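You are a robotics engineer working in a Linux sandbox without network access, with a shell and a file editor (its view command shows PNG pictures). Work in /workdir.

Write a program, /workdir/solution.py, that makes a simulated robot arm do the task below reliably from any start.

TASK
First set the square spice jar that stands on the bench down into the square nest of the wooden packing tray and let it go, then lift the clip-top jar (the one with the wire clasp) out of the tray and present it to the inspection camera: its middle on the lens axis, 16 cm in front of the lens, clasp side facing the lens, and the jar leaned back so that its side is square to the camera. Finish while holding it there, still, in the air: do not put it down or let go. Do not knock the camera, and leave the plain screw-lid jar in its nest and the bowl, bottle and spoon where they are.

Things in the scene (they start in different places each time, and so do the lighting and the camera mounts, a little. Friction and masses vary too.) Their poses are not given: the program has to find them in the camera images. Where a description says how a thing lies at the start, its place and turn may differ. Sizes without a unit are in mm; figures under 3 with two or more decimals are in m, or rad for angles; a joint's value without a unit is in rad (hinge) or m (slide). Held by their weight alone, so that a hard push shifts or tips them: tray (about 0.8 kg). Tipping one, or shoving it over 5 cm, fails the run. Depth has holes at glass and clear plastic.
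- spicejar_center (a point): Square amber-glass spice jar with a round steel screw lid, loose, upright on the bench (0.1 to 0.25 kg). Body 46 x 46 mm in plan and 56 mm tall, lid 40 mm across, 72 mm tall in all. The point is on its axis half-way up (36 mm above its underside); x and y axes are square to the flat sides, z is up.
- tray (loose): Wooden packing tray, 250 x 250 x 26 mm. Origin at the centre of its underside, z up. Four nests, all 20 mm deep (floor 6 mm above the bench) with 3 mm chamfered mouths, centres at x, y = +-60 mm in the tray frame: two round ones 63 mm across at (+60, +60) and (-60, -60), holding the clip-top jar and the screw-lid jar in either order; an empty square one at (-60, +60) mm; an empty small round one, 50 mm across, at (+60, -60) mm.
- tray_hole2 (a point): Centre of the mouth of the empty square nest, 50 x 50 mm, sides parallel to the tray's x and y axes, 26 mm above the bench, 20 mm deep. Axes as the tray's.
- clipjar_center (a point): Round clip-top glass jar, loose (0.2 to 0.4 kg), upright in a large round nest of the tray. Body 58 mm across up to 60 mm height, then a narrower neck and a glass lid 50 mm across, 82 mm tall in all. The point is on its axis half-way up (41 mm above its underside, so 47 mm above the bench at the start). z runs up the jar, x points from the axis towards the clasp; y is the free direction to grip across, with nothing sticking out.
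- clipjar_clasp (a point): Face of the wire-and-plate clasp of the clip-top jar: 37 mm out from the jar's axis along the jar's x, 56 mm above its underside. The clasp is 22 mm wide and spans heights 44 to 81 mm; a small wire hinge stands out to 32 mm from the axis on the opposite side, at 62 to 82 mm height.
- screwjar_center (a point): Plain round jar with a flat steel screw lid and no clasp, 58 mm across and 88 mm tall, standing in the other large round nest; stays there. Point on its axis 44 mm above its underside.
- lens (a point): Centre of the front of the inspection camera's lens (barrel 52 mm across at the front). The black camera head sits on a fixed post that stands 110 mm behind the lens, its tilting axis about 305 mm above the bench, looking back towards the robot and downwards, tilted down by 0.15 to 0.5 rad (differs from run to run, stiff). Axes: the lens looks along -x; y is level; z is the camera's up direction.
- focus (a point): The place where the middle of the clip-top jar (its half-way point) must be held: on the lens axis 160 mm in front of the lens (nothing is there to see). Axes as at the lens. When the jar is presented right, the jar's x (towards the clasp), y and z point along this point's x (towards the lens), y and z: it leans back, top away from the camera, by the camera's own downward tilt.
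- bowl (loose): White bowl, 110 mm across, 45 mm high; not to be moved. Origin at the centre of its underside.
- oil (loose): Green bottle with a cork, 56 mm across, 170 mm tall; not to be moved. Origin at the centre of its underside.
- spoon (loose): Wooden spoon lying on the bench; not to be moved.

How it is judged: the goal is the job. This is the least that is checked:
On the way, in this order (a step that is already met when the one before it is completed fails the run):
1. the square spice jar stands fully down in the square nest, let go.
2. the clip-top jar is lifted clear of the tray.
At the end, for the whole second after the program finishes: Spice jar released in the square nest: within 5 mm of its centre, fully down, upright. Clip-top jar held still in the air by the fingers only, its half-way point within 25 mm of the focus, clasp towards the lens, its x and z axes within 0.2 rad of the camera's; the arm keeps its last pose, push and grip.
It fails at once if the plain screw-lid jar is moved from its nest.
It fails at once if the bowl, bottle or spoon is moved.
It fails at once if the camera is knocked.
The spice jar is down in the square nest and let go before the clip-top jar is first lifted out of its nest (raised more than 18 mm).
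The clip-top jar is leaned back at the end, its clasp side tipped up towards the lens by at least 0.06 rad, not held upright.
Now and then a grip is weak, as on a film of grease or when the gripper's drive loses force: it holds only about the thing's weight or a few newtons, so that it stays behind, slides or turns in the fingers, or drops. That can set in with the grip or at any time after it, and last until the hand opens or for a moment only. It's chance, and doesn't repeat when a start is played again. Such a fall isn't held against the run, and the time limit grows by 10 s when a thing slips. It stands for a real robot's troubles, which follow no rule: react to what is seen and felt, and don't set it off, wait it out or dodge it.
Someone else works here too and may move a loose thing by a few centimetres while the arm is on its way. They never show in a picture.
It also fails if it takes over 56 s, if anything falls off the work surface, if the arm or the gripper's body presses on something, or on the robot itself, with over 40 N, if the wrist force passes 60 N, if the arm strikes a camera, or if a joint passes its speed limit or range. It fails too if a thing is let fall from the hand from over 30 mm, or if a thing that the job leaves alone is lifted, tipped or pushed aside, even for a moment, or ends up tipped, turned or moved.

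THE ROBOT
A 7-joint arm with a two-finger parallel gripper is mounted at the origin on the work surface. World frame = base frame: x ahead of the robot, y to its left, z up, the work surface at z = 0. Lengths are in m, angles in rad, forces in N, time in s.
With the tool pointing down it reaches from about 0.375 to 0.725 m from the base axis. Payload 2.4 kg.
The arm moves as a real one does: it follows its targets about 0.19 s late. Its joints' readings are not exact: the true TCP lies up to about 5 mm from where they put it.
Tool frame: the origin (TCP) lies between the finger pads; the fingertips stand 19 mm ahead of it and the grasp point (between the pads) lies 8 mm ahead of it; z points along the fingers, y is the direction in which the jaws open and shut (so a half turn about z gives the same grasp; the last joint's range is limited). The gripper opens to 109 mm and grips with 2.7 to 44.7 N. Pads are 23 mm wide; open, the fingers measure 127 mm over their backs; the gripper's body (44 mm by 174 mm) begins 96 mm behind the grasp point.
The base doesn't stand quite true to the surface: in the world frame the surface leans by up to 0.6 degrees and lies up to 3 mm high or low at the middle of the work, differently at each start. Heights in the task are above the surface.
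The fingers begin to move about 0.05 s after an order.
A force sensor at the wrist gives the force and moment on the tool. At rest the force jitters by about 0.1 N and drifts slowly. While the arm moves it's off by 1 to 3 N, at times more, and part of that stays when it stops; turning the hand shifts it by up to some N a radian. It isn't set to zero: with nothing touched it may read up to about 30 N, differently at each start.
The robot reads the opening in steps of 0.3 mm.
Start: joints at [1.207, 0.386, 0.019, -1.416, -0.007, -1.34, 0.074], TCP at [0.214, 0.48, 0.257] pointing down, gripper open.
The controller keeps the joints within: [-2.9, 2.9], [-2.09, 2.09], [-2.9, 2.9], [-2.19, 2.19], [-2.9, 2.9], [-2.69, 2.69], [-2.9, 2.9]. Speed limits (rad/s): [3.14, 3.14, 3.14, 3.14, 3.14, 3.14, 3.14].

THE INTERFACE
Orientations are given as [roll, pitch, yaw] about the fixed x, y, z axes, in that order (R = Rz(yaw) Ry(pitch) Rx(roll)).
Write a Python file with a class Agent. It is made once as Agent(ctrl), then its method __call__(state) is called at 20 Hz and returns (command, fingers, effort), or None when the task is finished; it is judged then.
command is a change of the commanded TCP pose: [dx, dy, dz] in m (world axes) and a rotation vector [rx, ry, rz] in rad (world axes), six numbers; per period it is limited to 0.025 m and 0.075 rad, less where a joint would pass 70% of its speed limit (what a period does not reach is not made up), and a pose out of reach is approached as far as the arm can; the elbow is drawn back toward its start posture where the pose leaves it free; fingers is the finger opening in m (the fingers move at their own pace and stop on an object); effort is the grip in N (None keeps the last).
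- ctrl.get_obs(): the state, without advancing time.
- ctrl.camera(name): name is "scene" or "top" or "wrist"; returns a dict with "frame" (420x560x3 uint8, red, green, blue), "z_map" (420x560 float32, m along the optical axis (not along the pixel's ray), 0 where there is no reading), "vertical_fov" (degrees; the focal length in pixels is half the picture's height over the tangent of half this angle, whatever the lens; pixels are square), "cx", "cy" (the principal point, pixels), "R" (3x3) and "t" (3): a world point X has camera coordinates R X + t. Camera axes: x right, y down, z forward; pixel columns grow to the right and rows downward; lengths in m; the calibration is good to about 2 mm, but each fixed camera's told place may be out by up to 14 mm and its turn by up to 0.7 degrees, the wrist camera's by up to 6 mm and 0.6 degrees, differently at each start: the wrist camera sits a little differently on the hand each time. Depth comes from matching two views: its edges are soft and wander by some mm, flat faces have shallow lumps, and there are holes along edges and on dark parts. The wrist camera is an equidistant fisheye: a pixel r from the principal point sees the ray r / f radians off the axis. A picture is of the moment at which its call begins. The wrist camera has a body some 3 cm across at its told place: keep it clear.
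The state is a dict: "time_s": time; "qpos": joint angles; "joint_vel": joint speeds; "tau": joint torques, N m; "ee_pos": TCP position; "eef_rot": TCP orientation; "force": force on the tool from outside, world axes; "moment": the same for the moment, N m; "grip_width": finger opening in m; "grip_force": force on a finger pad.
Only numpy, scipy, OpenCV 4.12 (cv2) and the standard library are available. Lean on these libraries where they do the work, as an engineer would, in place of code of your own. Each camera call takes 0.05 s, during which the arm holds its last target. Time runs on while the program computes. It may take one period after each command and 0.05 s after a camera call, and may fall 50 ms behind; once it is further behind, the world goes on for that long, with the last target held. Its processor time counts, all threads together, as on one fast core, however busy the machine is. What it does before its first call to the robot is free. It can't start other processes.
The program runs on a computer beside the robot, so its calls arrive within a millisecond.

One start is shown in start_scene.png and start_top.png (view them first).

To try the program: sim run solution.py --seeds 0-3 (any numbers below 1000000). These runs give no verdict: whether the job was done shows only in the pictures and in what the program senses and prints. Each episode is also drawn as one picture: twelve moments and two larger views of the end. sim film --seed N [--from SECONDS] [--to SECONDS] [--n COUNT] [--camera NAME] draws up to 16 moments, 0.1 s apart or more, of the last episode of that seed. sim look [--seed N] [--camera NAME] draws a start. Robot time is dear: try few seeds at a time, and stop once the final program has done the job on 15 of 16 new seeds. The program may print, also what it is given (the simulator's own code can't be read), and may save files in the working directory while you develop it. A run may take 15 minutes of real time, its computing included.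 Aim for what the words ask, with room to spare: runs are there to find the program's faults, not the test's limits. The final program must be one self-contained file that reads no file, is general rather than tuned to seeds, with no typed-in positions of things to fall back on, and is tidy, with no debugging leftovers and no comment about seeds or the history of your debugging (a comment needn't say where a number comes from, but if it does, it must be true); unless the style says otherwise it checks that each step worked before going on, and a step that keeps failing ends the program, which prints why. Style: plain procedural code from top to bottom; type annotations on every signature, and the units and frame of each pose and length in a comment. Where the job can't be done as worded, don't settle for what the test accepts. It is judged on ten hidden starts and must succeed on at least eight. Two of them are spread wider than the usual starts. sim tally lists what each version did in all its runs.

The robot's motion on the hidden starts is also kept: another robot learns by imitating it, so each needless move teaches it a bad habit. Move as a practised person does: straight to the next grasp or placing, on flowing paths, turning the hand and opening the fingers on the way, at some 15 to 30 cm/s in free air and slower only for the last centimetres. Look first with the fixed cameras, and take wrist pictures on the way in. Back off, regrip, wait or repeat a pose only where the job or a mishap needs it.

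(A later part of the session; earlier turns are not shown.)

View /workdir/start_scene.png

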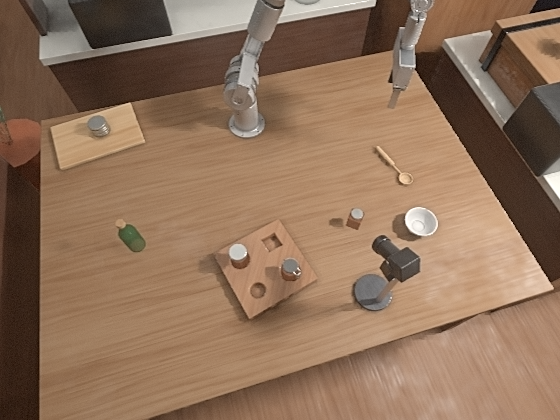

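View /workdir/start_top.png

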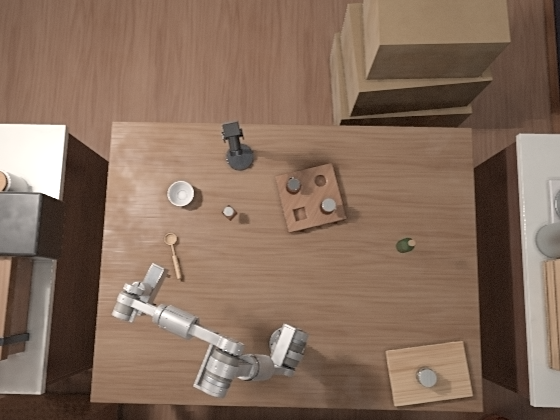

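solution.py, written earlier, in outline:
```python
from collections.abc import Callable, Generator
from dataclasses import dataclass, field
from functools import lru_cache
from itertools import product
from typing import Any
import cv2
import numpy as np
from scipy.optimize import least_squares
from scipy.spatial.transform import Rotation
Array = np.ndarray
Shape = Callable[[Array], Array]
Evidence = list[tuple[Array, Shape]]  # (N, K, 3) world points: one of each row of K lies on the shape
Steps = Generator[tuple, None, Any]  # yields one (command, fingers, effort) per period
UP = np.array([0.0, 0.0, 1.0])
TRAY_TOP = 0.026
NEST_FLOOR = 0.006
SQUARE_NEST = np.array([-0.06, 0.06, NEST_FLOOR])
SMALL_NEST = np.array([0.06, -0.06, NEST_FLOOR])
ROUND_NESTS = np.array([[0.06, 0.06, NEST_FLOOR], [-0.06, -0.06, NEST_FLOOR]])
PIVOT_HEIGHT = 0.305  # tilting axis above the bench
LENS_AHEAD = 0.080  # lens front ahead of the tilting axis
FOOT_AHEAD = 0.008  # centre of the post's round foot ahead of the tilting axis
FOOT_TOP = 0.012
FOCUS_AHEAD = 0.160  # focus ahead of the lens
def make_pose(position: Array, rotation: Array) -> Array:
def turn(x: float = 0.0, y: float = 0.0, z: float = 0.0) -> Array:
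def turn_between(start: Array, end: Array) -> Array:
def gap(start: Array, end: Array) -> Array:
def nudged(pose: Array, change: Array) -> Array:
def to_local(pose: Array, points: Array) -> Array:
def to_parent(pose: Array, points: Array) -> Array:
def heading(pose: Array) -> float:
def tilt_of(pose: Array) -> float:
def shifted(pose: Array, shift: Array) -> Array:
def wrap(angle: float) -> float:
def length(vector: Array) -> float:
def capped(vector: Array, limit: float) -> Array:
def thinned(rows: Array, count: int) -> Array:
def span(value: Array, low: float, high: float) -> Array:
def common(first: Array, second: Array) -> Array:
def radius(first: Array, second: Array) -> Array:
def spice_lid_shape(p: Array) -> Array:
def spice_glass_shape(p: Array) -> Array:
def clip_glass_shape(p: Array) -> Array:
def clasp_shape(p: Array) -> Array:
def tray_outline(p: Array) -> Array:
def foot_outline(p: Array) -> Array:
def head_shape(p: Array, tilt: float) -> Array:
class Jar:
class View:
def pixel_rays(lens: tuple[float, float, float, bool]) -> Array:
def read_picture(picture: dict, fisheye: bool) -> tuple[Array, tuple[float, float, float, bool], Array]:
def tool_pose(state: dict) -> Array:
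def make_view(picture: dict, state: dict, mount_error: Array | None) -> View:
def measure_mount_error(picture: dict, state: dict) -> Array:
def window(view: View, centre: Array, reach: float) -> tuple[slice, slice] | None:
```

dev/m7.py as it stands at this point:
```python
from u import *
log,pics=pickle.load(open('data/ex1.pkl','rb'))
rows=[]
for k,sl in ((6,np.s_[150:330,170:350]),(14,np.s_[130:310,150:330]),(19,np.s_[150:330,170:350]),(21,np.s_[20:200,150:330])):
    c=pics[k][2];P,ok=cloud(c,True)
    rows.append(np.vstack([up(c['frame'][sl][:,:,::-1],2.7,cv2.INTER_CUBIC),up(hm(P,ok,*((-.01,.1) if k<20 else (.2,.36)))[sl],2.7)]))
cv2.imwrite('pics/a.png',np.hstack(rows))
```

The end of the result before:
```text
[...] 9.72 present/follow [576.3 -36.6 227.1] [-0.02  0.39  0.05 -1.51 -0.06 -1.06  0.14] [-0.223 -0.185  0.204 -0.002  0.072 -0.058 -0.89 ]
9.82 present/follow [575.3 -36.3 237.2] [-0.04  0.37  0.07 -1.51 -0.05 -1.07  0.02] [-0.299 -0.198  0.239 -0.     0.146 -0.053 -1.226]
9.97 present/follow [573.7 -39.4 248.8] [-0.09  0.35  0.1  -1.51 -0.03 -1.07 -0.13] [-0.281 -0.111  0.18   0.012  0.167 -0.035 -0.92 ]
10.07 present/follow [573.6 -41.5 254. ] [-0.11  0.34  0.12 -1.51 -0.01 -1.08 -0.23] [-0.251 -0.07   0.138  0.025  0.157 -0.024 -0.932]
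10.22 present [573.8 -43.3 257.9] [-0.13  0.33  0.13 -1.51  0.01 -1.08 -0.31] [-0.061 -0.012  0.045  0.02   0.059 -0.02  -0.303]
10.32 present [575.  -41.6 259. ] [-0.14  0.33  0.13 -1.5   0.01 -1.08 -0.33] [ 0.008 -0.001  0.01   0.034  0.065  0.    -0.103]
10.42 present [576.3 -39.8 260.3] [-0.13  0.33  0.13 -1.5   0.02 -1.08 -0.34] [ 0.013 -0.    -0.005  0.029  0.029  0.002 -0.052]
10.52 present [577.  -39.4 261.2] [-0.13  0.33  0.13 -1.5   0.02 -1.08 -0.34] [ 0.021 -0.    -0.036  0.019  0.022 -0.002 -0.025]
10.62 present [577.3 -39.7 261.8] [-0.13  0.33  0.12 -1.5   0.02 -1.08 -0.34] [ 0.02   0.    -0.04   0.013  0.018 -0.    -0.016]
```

```bash
cd /workdir && cat dev/u.py; cat dev/t5.py | head -40; cat > dev/flip.py <<'E'
from u import *
import sys;sys.path.insert(0,'.')
import solution as S
for tag in ['5626','7769','7888','1378','3422','5655','3560','9150','7791']:
    log,pics,me=load(tag);out=[]
    sc=S.make_view(pics[0][2],pics[0][1],None);T=S.find_tray(sc);tp=S.make_view(pics[1][2],pics[1][1],None);T2=S.find_tray(tp)
    F=S.nudged(T,np.r_[0,0,0,0,0,np.pi]);q=S.find_head(sc)
    print(tag,'tray',T[:2,3].round(2),'head',q[:2].round(2),'sq %.2f %.2f'%(S.squareness(sc,T),S.squareness(sc,F)),'top:',None if T2 is None else S.gap(T,T2).round(3))
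    for n,o,c in pics[2:]:
        if n!='wrist' or o['time_s']>6: continue
        v=S.make_view(c,o,me);l=min(log,key=lambda l:abs(l['st']['time_s']-o['time_s']))
        T,cnt,sh=S.fit_slab(v,l['tray'],S.tray_outline,S.TRAY_TOP,.25)
        if cnt>90 and sh>.55:
            e=[(S.slab_edges(v,S.TRAY_TOP,T[:3,3],.25),S.tray_outline)]
            out.append('%d/%d'%(S.agreement(T,e,.002),S.agreement(S.nudged(T,np.r_[0,0,0,0,0,np.pi]),e,.002)))
    print('   ',' '.join(out))
E
python3 dev/flip.py
```

```text
import pickle,cv2,numpy as np
from scipy.spatial.transform import Rotation as Rot
np.set_printoptions(precision=4,suppress=True,linewidth=160)
def cloud(c,fish=False):
    f=210/np.tan(np.radians(c['vertical_fov'])/2)
    v,u=np.mgrid[:420,:560]
    x=(u-c['cx'])/f;y=(v-c['cy'])/f
    if fish:
        r=np.hypot(x,y)+1e-9; k=np.tan(r)/r; x=x*k;y=y*k
    z=c['z_map']
    P=np.dstack([x*z,y*z,z])
    return (P-c['t'])@c['R'], z>0
def hm(P,ok,lo=-.02,hi=.1):
    im=cv2.applyColorMap(np.clip((P[...,2]-lo)/(hi-lo)*255,0,255).astype(np.uint8),cv2.COLORMAP_TURBO); im[~ok]=0
    return im
def up(im,k,i=cv2.INTER_NEAREST): return cv2.resize(im,None,fx=k,fy=k,interpolation=i)
def plot(pts,cols,ax,lim,k=5000,flip=False):
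    (a0,a1),(b0,b1)=lim
    im=np.full((int((b1-b0)*k),int((a1-a0)*k),3),255,np.uint8)
    for g in np.arange(-.4,.4,.01):
        c=(150,150,150) if abs(g)<1e-6 else (200,200,200) if abs(round(g*100))%5==0 else (232,232,232)
        cv2.line(im,(int((g-a0)*k),0),(int((g-a0)*k),9999),c); cv2.line(im,(0,int((g-b0)*k)),(9999,int((g-b0)*k)),c)
    for p,c in zip(pts,cols):
        u=((p[:,ax[0]]-a0)*k).astype(int);v=((p[:,ax[1]]-b0)*k).astype(int)
        m=(u>=0)&(v>=0)&(u<im.shape[1]-1)&(v<im.shape[0]-1)
        for a in(0,1):
            for b in(0,1): im[v[m]+a,u[m]+b]=c
    return im[::-1].copy() if flip else im

def load(tag):
    log,n,me=pickle.load(open(f'data/run_{tag}.pkl','rb'))
    if not isinstance(n,int): return log,n,me
    return log,sum([pickle.load(open(f'data/run_{tag}_{i}.pkl','rb')) for i in range(0,n,15)],[]),me
from u import *
import sys;sys.path.insert(0,'.')
import solution as S,time
def desc(T): return 'None' if T is None else '%s yaw %.2f lean %.2f'%(T[:3,3].round(3),S.heading(T),np.arcsin(T[2,0]))
class C:
    def __init__(s,d):s.d=d
    def camera(s,n):return s.d[n]
    def get_obs(s):return s.d['st']
for i in range(12):
    d=pickle.load(open(f'data/s{i}.pkl','rb'));r=S.Agent(C(d)).run
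    t=time.perf_counter();S.survey(r);print(i,'t %.2f'%(time.perf_counter()-t),'nest',r.clip_nest,'clip',desc(r.clip.pose),'spice',desc(r.spice.pose),'focus',desc(S.focus_pose(r)),len(r.clutter),r.clutter[r.clutter[:,2]>.15])
    for jar,dest in((r.spice,S.square_seats(r)),(r.clip,[S.focus_pose(r)])):
        t=time.perf_counter();g=S.choose_grip(r,jar,dest);G=jar.pose@g;t1=time.perf_counter()
        r.opening=jar.width+.03;p=S.plan_path(r,G,S.way_up(r),-G[:3,2]*.06,.13);t2=time.perf_counter()
        b=S.obstacles(r,jar);print('    grip',desc(G),'T %.2f'%p.times[-1],'tr %.3f'%S.trouble(p.poses,b,r.opening,None).max(),'cpu %.3f %.3f'%(t1-t,t2-t1),end='')
        r.wanted=G;jar.in_hand=np.linalg.inv(g);D=min(dest,key=lambda D:S.end_cost(r,G,D@g,.03*S.UP,b,None))
        p=S.plan_path(r,D@g,S.lift_out(r,jar),.034*S.UP*(jar is r.spice),.05 if jar is r.spice else .25)
        print('  to',desc(D@g),'T %.2f'%p.times[-1],'tr %.3f'%S.trouble(p.poses,b,jar.width,(jar,jar.in_hand)).max(),'zmax %.3f'%p.poses[:,2,3].max())
        jar.in_hand=None;jar.pose=D;r.wanted=D@g
5626 tray [ 0.59 -0.23] head [0.76 0.09] sq 0.56 -0.04 top: None
    124/107
7769 tray [ 0.51 -0.12] head [0.72 0.17] sq 0.68 -0.01 top: None
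    121/64 198/126 327/261 310/244 236/157 231/149
7888 tray [ 0.49 -0.08] head [0.79 0.03] sq 0.68 0.01 top: None
    89/89 106/106 140/140 201/173 208/189 292/254 267/242 195/177 112/94 177/115 344/265 335/253 278/178 247/160 204/145 190/135 192/141
1378 tray [ 0.47 -0.19] head [0.75 0.18] sq 0.58 0.09 top: None
    144/84 340/273 337/273 313/201 251/166
3422 tray [ 0.57 -0.18] head [ 0.82 -0.02] sq 0.73 0.12 top: None
    80/70 77/68 80/73
5655 tray [ 0.47 -0.31] head [0.77 0.15] sq 0.59 -0.01 top: None
    110/80 182/136 326/271 337/284 270/195 244/167
3560 tray [ 0.6  -0.16] head [0.77 0.1 ] sq 0.62 0.06 top: None
    66/63 65/63 93/88 87/81 144/103 280/219 301/256 222/154 228/145 223/144
9150 tray [ 0.51 -0.02] head [0.81 0.03] sq 0.63 0.13 top: None
    158/129 173/152 206/178 215/187 259/226 309/274 332/274 337/282 362/290 348/259 382/275 374/250 355/227 381/290 338/228 285/179 222/137 165/112 187/130 192/135 225/166
7791 tray [ 0.6 -0.2] head [0.77 0.21] sq 0.69 -0.06 top: None
    77/77 101/59 155/88 252/158 345/278 313/207 297/199
```

```bash
cd /workdir && cat > dev/occ.py <<'E'
from u import *
import sys;sys.path.insert(0,'.')
import solution as S
class C:
    def __init__(s,d):s.d=d
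    def camera(s,n):return s.d[n]
    def get_obs(s):return s.d['st']
for i in range(12):
    d=pickle.load(open(f'data/s{i}.pkl','rb'));r=S.Agent(C(d)).run;S.survey(r)
    e=S.make_view(d['scene'],d['st'],None).eye[:3,3]
    sh=[(e+(p-e)*(e[2]-.026)/(e[2]-p[2]))[:2].round(2) for p in S.to_parent(r.head,np.array([[-.08,0,0],[.04,0,0]]))]
    print(i,'eye',e.round(2),'head',r.head[:2,3].round(2),'shadow',*sh,'tray',r.tray[:2,3].round(2),'%.2f'%S.heading(r.tray),'sq',S.to_parent(r.tray,S.SQUARE_NEST)[:2].round(2),'spice',r.spice.pose[:2,3].round(2))
E
python3 dev/occ.py
```

```text
0 eye [ 1.08 -0.19  1.21] head [0.74 0.16] shadow [0.54 0.29] [0.68 0.25] tray [ 0.51 -0.28] -0.35 sq [ 0.47 -0.2 ] spice [0.39 0.31]
1 eye [ 1.08 -0.16  1.2 ] head [0.83 0.02] shadow [0.65 0.05] [0.79 0.09] tray [ 0.63 -0.1 ] 0.32 sq [ 0.55 -0.07] spice [0.49 0.13]
2 eye [ 1.05 -0.16  1.19] head [0.86 0.02] shadow [0.7  0.08] [0.84 0.07] tray [ 0.61 -0.17] -0.29 sq [ 0.57 -0.1 ] spice [0.51 0.33]
3 eye [ 1.06 -0.15  1.2 ] head [0.83 0.19] shadow [0.68 0.31] [0.79 0.29] tray [ 0.52 -0.22] 0.06 sq [ 0.46 -0.17] spice [0.53 0.23]
4 eye [ 1.1  -0.16  1.2 ] head [ 0.84 -0.01] shadow [0.67 0.02] [0.79 0.05] tray [ 0.64 -0.24] -0.28 sq [ 0.6  -0.17] spice [0.49 0.26]
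5 eye [ 1.1  -0.16  1.2 ] head [0.8 0.2] shadow [0.61 0.3 ] [0.75 0.32] tray [ 0.57 -0.21] -0.14 sq [ 0.52 -0.14] spice [0.47 0.23]
6 eye [ 1.09 -0.15  1.21] head [0.77 0.22] shadow [0.57 0.32] [0.71 0.34] tray [ 0.6  -0.19] -0.07 sq [ 0.54 -0.13] spice [0.62 0.27]
7 eye [ 1.05 -0.18  1.18] head [0.81 0.03] shadow [0.64 0.11] [0.78 0.08] tray [ 0.52 -0.02] -0.19 sq [0.47 0.05] spice [0.38 0.2 ]
8 eye [ 1.09 -0.14  1.2 ] head [0.76 0.09] shadow [0.56 0.13] [0.7  0.18] tray [ 0.59 -0.17] 0.20 sq [ 0.52 -0.12] spice [0.49 0.39]
9 eye [ 1.06 -0.15  1.2 ] head [0.77 0.14] shadow [0.6  0.24] [0.73 0.24] tray [ 0.47 -0.31] 0.20 sq [ 0.4  -0.27] spice [0.44 0.3 ]
10 eye [ 1.1  -0.16  1.18] head [ 0.82 -0.02] shadow [0.64 0.03] [0.76 0.02] tray [ 0.56 -0.18] -0.25 sq [ 0.52 -0.11] spice [0.53 0.39]
11 eye [ 1.06 -0.16  1.21] head [0.8  0.03] shadow [0.64 0.05] [0.77 0.11] tray [ 0.5  -0.07] -0.32 sq [0.47 0.  ] spice [0.37 0.31]
```

```bash
cd /workdir && cat > dev/fb.py <<'E'
from u import *
import sys;sys.path.insert(0,'.')
import solution as S
class C:
    def __init__(s,d):s.d=d
    def camera(s,n):return s.d[n]
    def get_obs(s):return s.d['st']
for i in range(12):
    d=pickle.load(open(f'data/s{i}.pkl','rb'));r=S.Agent(C(d)).run;S.survey(r);o=[]
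    for n,m in(('scene',None),('top',None),('wrist',r.mount_error)):
        v=S.make_view(d[n],d['st'],m)
        o.append((n,[((l-r.spice.pose[:3,3])[:2]*1e3).round().tolist() for l in S.find_lids(v,np.s_[:,:],.072) if S.in_work_area(l) and S.off_tray(r,l)>0]))
    print(i,o)
E
python3 dev/fb.py
```

```text
0 [('scene', [[2.0, -12.0]]), ('top', [[13.0, -8.0]]), ('wrist', [[2.0, -2.0]])]
1 [('scene', [[15.0, -2.0]]), ('top', [[3.0, 3.0]]), ('wrist', [[-0.0, -4.0]])]
2 [('scene', [[-4.0, -2.0]]), ('top', [[-5.0, -14.0]]), ('wrist', [[1.0, -4.0]])]
3 [('scene', [[-9.0, 0.0]]), ('top', [[-15.0, -8.0]]), ('wrist', [[0.0, -2.0]])]
4 [('scene', [[4.0, 0.0]]), ('top', [[8.0, 0.0]]), ('wrist', [[1.0, -3.0]])]
5 [('scene', [[8.0, -9.0]]), ('top', [[4.0, -15.0]]), ('wrist', [[1.0, -4.0]])]
6 [('scene', []), ('top', [[-2.0, 6.0]]), ('wrist', [])]
7 [('scene', [[-3.0, 0.0]]), ('top', [[-27.0, -16.0]]), ('wrist', [[-1.0, -4.0]])]
8 [('scene', [[13.0, 1.0]]), ('top', [[12.0, -2.0]]), ('wrist', [[3.0, -0.0]])]
9 [('scene', [[-1.0, 1.0]]), ('top', [[24.0, 13.0]]), ('wrist', [[0.0, -3.0]])]
10 [('scene', [[10.0, 2.0]]), ('top', [[22.0, -20.0]]), ('wrist', [[1.0, -0.0]])]
11 [('scene', [[-9.0, -7.0]]), ('top', [[-20.0, 8.0]]), ('wrist', [[0.0, -3.0]])]
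```

```bash
cd /workdir && echo '{}' > dev/cfg.json && sim run solution.py --seeds 100-103
```

```text
seed 100: ran (12.13 s, 0.13 s of it while the program computed)
  peaks (forces smoothed over 0.04 s; joint_speed as a share of its limit): {'wrist_N': 10.46, 'joint_speed': 0.32}
seed 101: ran (11.71 s, 0.11 s of it while the program computed)
  peaks (forces smoothed over 0.04 s; joint_speed as a share of its limit): {'wrist_N': 8.95, 'joint_speed': 0.14}
seed 102: ran (11.91 s, 0.11 s of it while the program computed)
  peaks (forces smoothed over 0.04 s; joint_speed as a share of its limit): {'wrist_N': 11.19, 'joint_speed': 0.27}; upsets: ['spicejar was moved 26 mm at 1.2 s']
seed 103: ran (12.31 s, 0.11 s of it while the program computed)
  peaks (forces smoothed over 0.04 s; joint_speed as a share of its limit): {'wrist_N': 9.25, 'joint_speed': 0.42}; upsets: ['spicejar was moved 18 mm at 1.7 s']
seed 100 drawn, picture: /workdir/pics/film_37_100.png
seed 101 drawn, picture: /workdir/pics/film_37_101.png
seed 102 drawn, picture: /workdir/pics/film_37_102.png
seed 103 drawn, picture: /workdir/pics/film_37_103.png
4 run
```

View /workdir/pics/film_37_100.png

```bash
cd /workdir && cat > dev/ends.py <<'E'
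import sys,glob,cv2,numpy as np,os
ims=[]
for s in sys.argv[1:]:
    f=max(glob.glob(f'pics/film_*_{s}.png'),key=os.path.getmtime);im=cv2.imread(f)[675:].copy();cv2.putText(im,s,(100,30),0,1,(0,255,255),2);ims.append(im)
cv2.imwrite('pics/a.png',np.vstack(ims))
E
python3 dev/ends.py 101 102 103
```

View /workdir/pics/a.png

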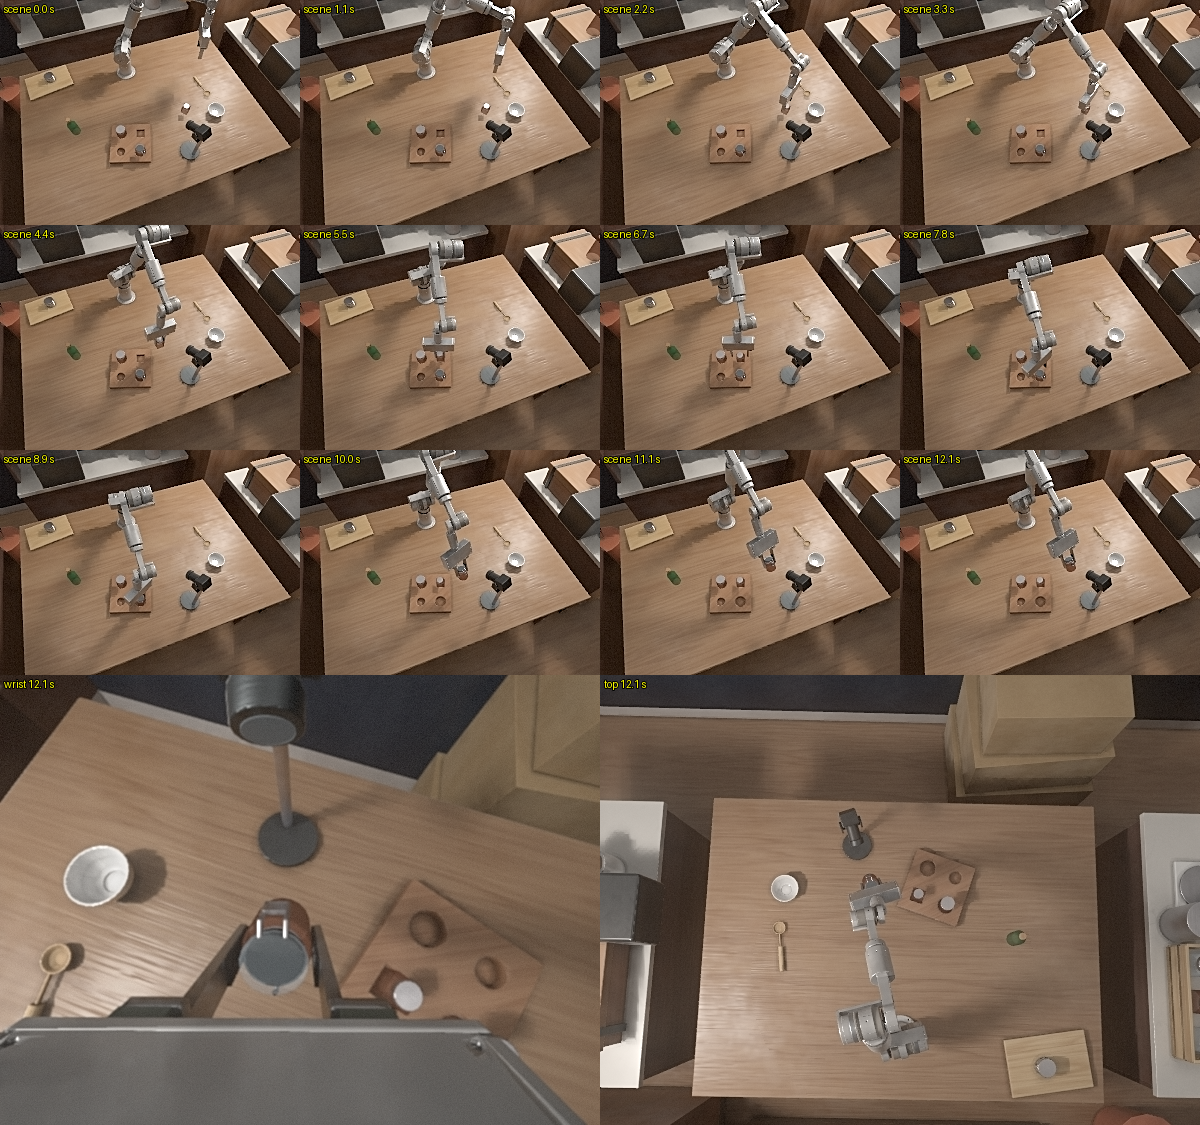

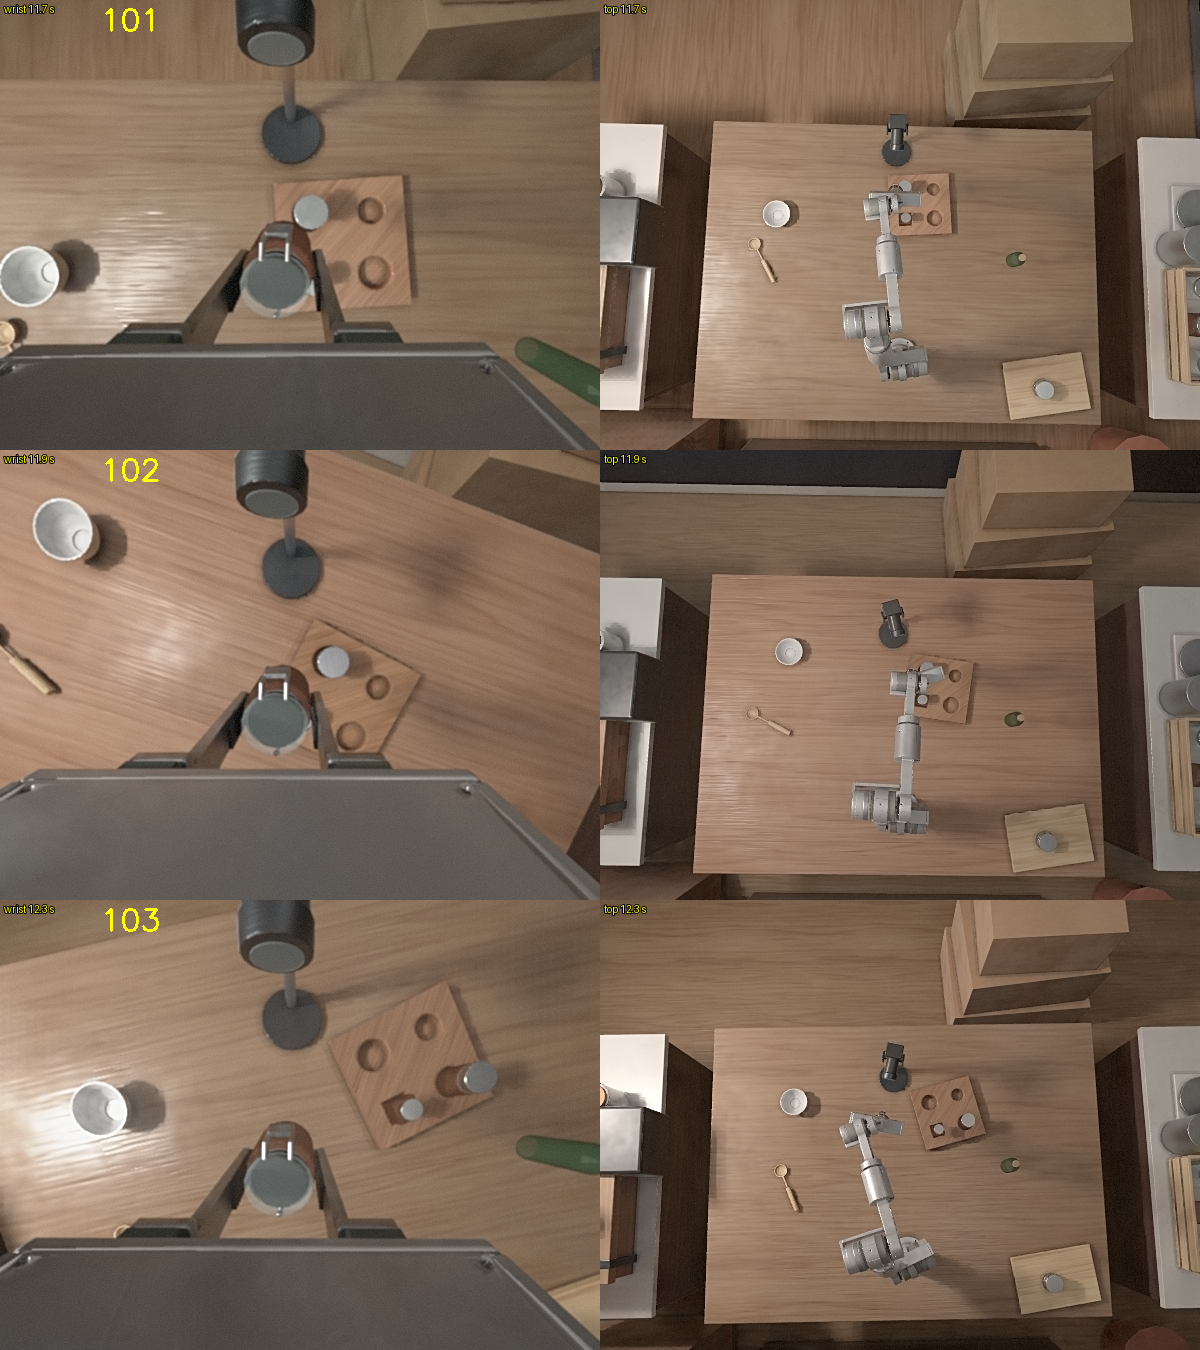

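```bash
cd /workdir && sim run solution.py --seeds 104-107 | grep -v drawn; python3 dev/ends.py 104 105 106 107
```

View /workdir/pics/a.png

```text
seed 104: ran (12.34 s, 0.14 s of it while the program computed)
  peaks (forces smoothed over 0.04 s; joint_speed as a share of its limit): {'wrist_N': 14.29, 'joint_speed': 0.29}
seed 105: ran (12.41 s, 0.11 s of it while the program computed)
  peaks (forces smoothed over 0.04 s; joint_speed as a share of its limit): {'wrist_N': 7.05, 'joint_speed': 0.22}; upsets: ['spicejar was moved 29 mm at 1.3 s']
seed 106: ran (13.22 s, 0.12 s of it while the program computed)
  peaks (forces smoothed over 0.04 s; joint_speed as a share of its limit): {'wrist_N': 9.49, 'joint_speed': 0.31}
seed 107: ran (13.63 s, 0.13 s of it while the program computed)
  peaks (forces smoothed over 0.04 s; joint_speed as a share of its limit): {'wrist_N': 13.07, 'joint_speed': 0.55}
4 run
```

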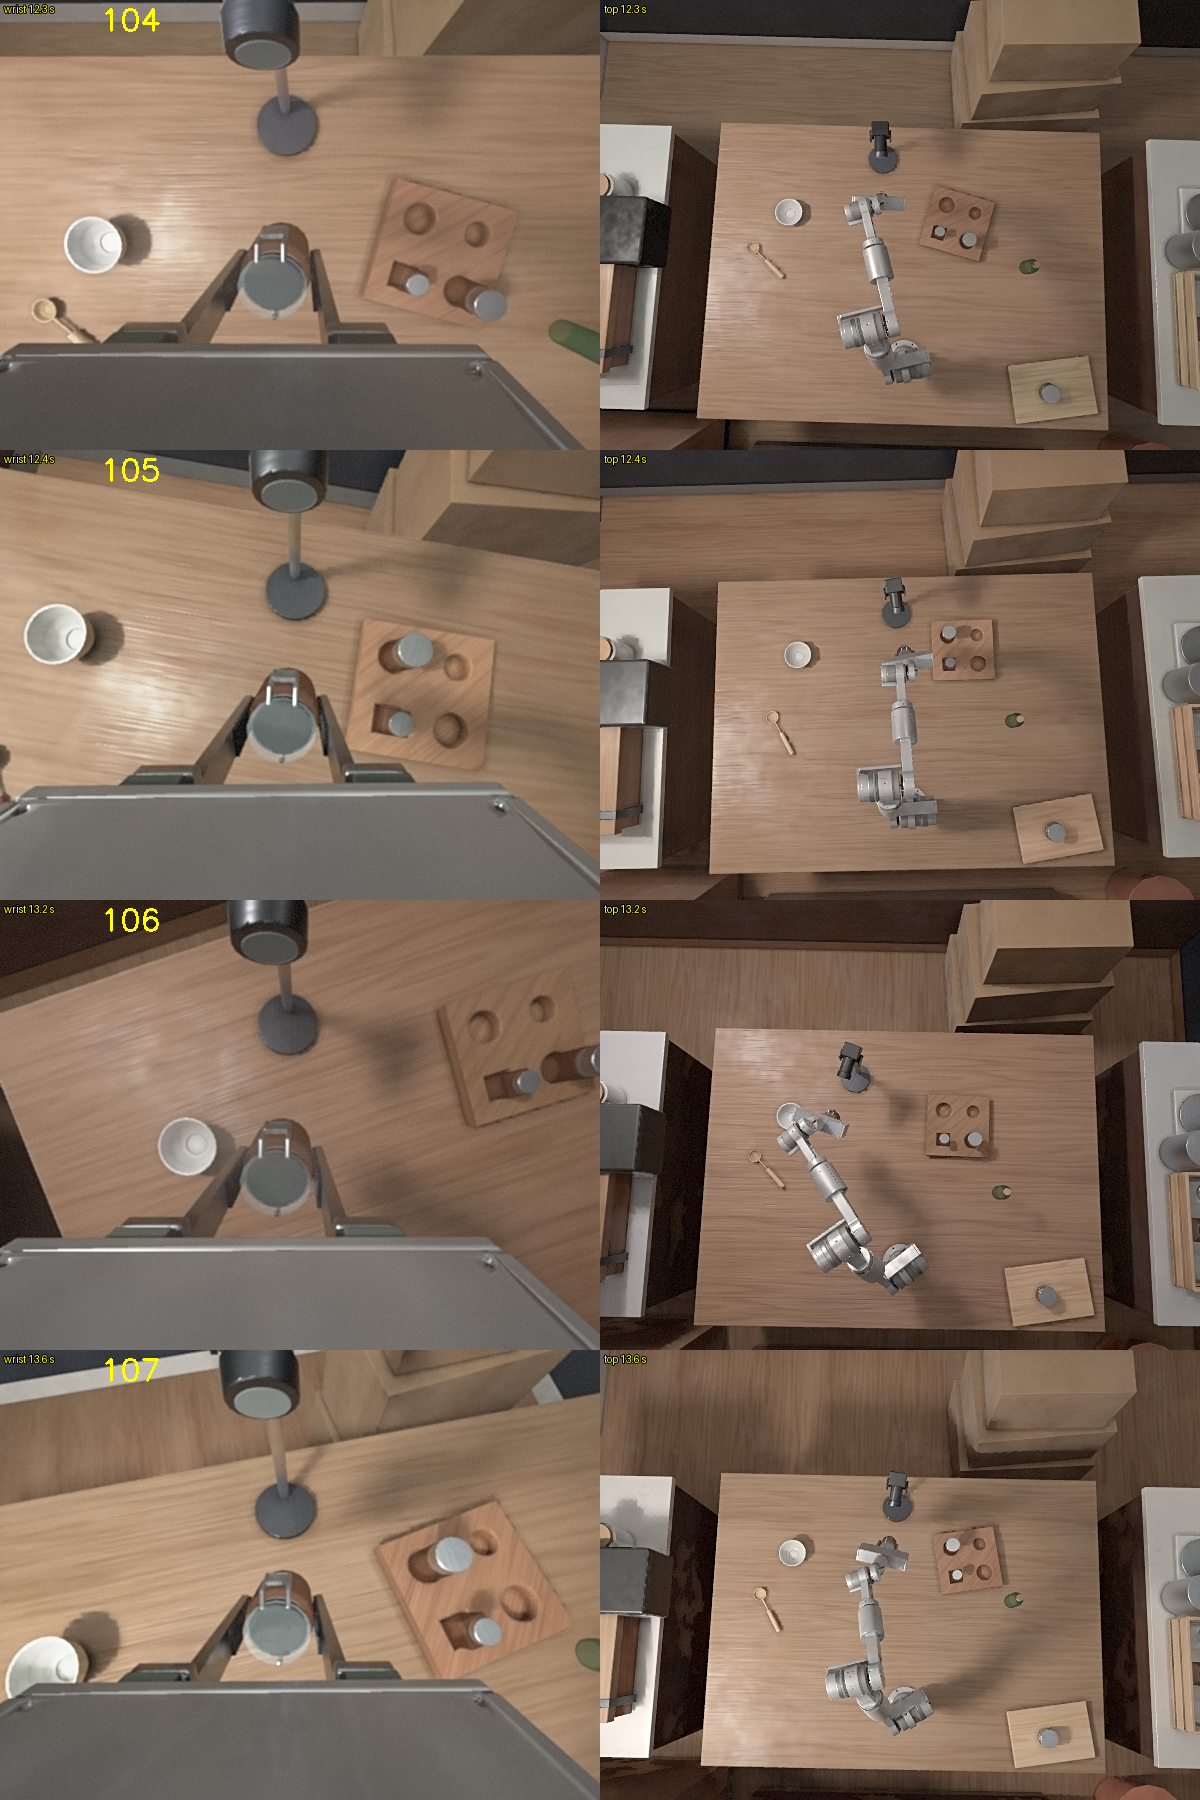

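```bash
cd /workdir && sim run solution.py --seeds 108-111 | grep -v drawn; python3 dev/ends.py 108 109 110 111
```

View /workdir/pics/a.png

```text
seed 108: ran (14.01 s, 0.11 s of it while the program computed)
  peaks (forces smoothed over 0.04 s; joint_speed as a share of its limit): {'wrist_N': 10.38, 'joint_speed': 0.4}; upsets: ['spicejar was moved 27 mm at 1.4 s']
seed 109: ran (12.26 s, 0.11 s of it while the program computed)
  peaks (forces smoothed over 0.04 s; joint_speed as a share of its limit): {'wrist_N': 8.5, 'joint_speed': 0.37}
seed 110: ran (11.92 s, 0.12 s of it while the program computed)
  peaks (forces smoothed over 0.04 s; joint_speed as a share of its limit): {'wrist_N': 7.35, 'joint_speed': 0.31}
seed 111: ran (13.87 s, 0.12 s of it while the program computed)
  peaks (forces smoothed over 0.04 s; joint_speed as a share of its limit): {'wrist_N': 10.99, 'joint_speed': 0.39}
4 run
```

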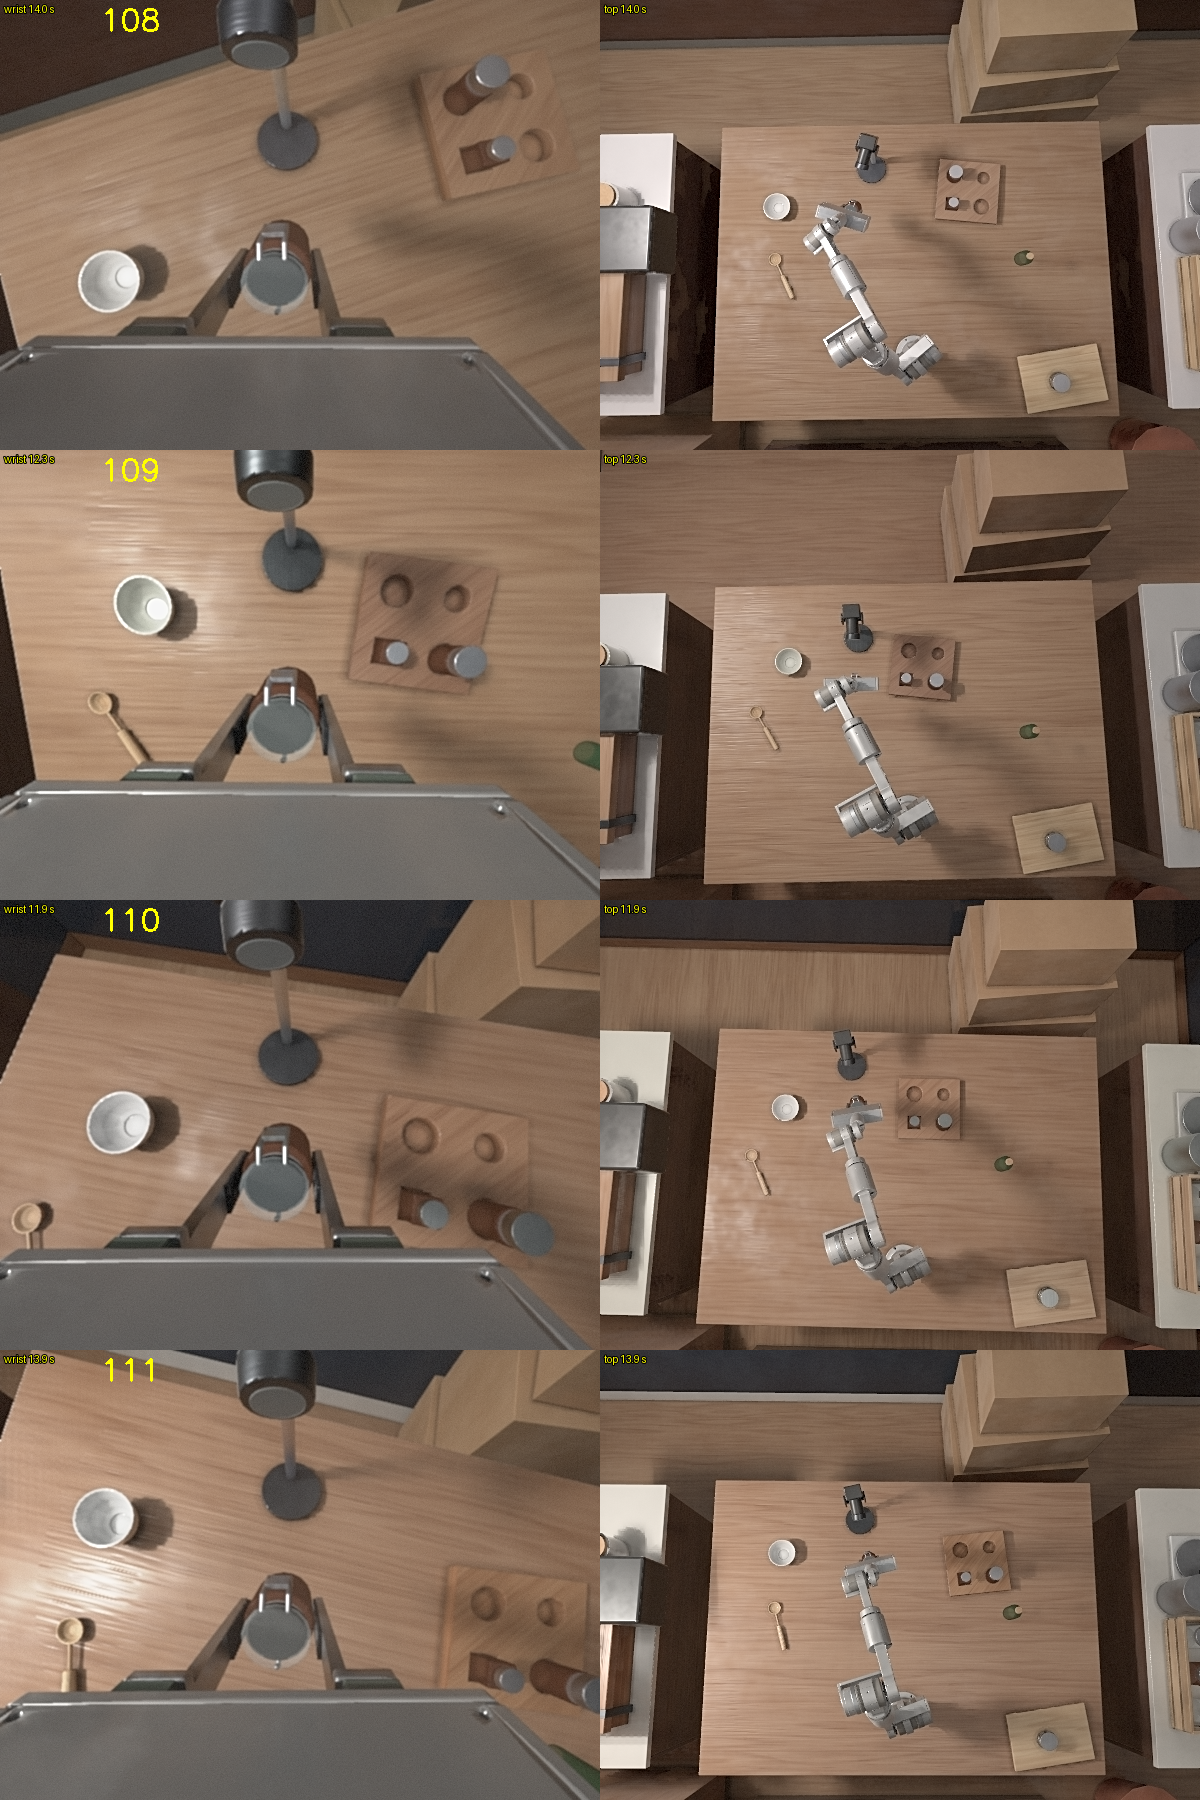

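```bash
cd /workdir && sim run solution.py --seeds 112-115 | grep -v drawn; python3 dev/ends.py 112 113 114 115; sim tally
```

View /workdir/pics/a.png

```text
seed 112: ran (12.61 s, 0.11 s of it while the program computed)
  peaks (forces smoothed over 0.04 s; joint_speed as a share of its limit): {'wrist_N': 8.25, 'joint_speed': 0.3}
seed 113: ran (12.92 s, 0.12 s of it while the program computed)
  peaks (forces smoothed over 0.04 s; joint_speed as a share of its limit): {'wrist_N': 20.43, 'joint_speed': 0.28}
  printed:
    6.0 s, spice jar: blocked
seed 114: ran (12.72 s, 0.12 s of it while the program computed)
  peaks (forces smoothed over 0.04 s; joint_speed as a share of its limit): {'wrist_N': 9.88, 'joint_speed': 0.38}
seed 115: ran (13.07 s, 0.12 s of it while the program computed)
  peaks (forces smoothed over 0.04 s; joint_speed as a share of its limit): {'wrist_N': 8.81, 'joint_speed': 0.28}
4 run
version 1, dev/grab.py: 12 runs, on seeds 0-11; peak wrist force 0 N, highest fall 0 mm, largest shift of a thing to be left alone 0 mm
version 2, dev/ex1.py: 1 runs, on seeds 0; peak wrist force 2 N, highest fall 0 mm, largest shift of a thing to be left alone 0 mm
version 3, dev/wrap.py: 5 runs, on seeds 0-3; peak wrist force 32 N, highest fall 0 mm, largest shift of a thing to be left alone 0 mm
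version 4, dev/wrap.py: 7 runs, on seeds 2,4-9; peak wrist force 28 N, highest fall 0 mm, largest shift of a thing to be left alone 0 mm
version 5, dev/wrap.py: 2 runs, on seeds 4-5; peak wrist force 15 N, highest fall 0 mm, largest shift of a thing to be left alone 4 mm
version 6, dev/wrap.py: 6 runs, on seeds 3,10-14; peak wrist force 14 N, highest fall 66 mm, largest shift of a thing to be left alone 0 mm
version 7, solution.py as it stands: 16 runs, on seeds 100-115; peak wrist force 20 N, highest fall 0 mm, largest shift of a thing to be left alone 1 mm
```

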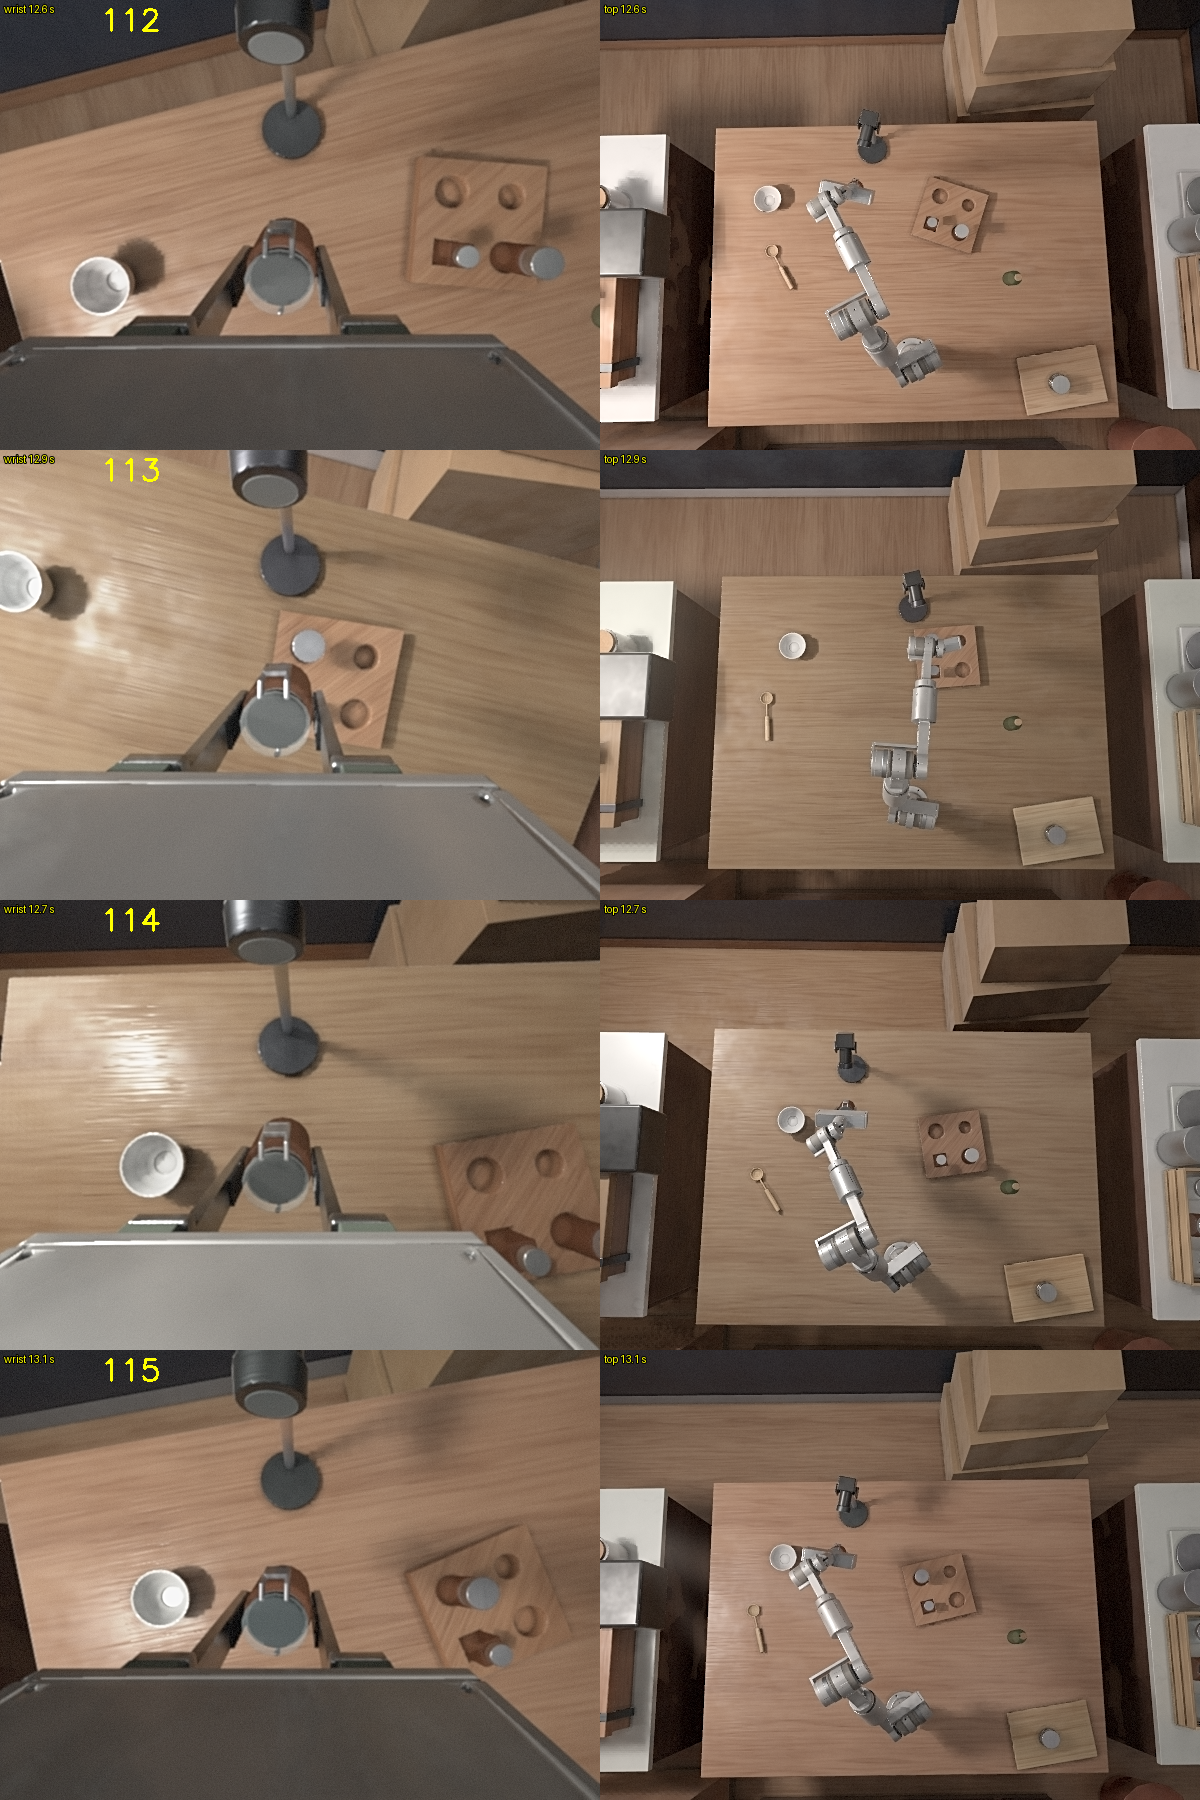

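```bash
cd /workdir && sim film --seed 113 --from 5.4 --to 8.2 --n 8 --camera wrist; grep -nE "seed|debug|TODO|open\(|pickle" solution.py; wc -l solution.py
```

```text
picture: /workdir/pics/part_0_113.png
1470 solution.py
```

View /workdir/pics/part_0_113.png

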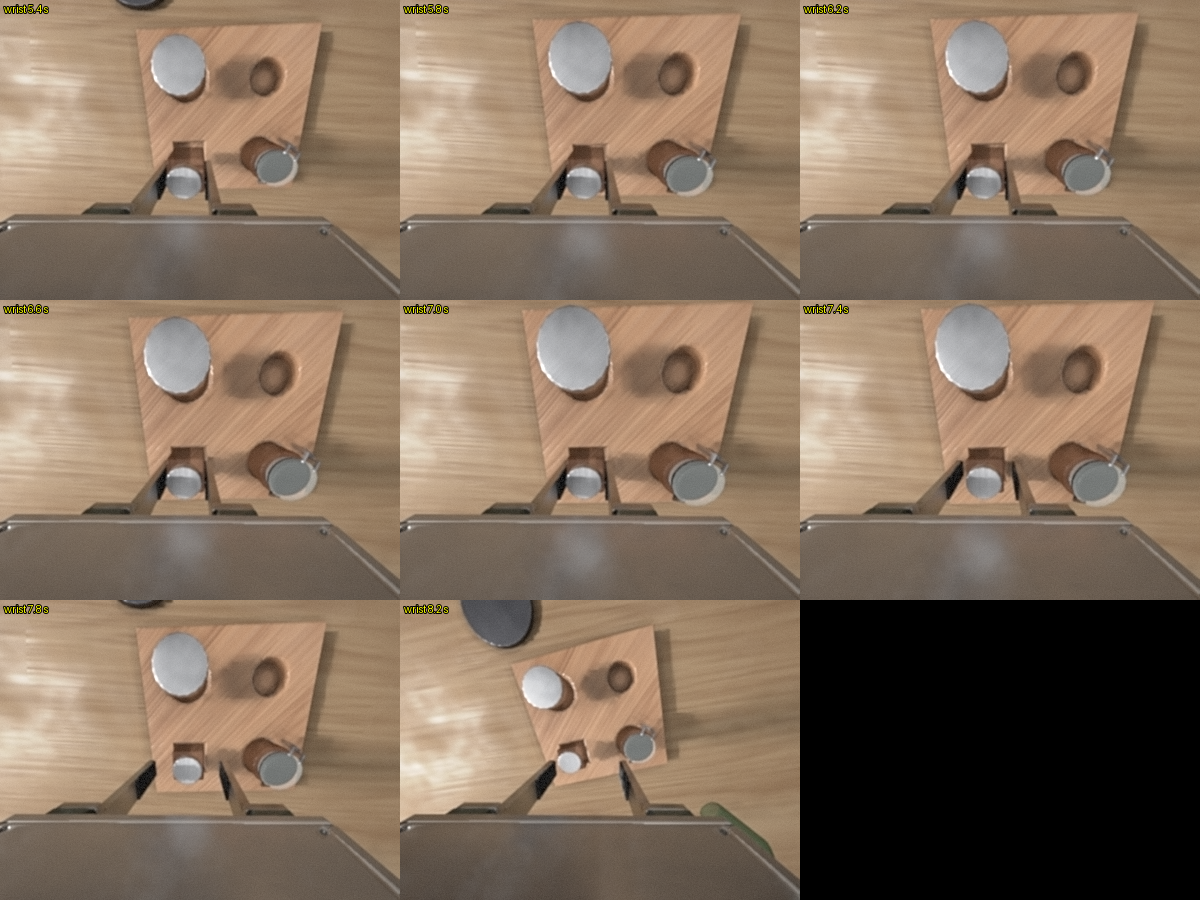

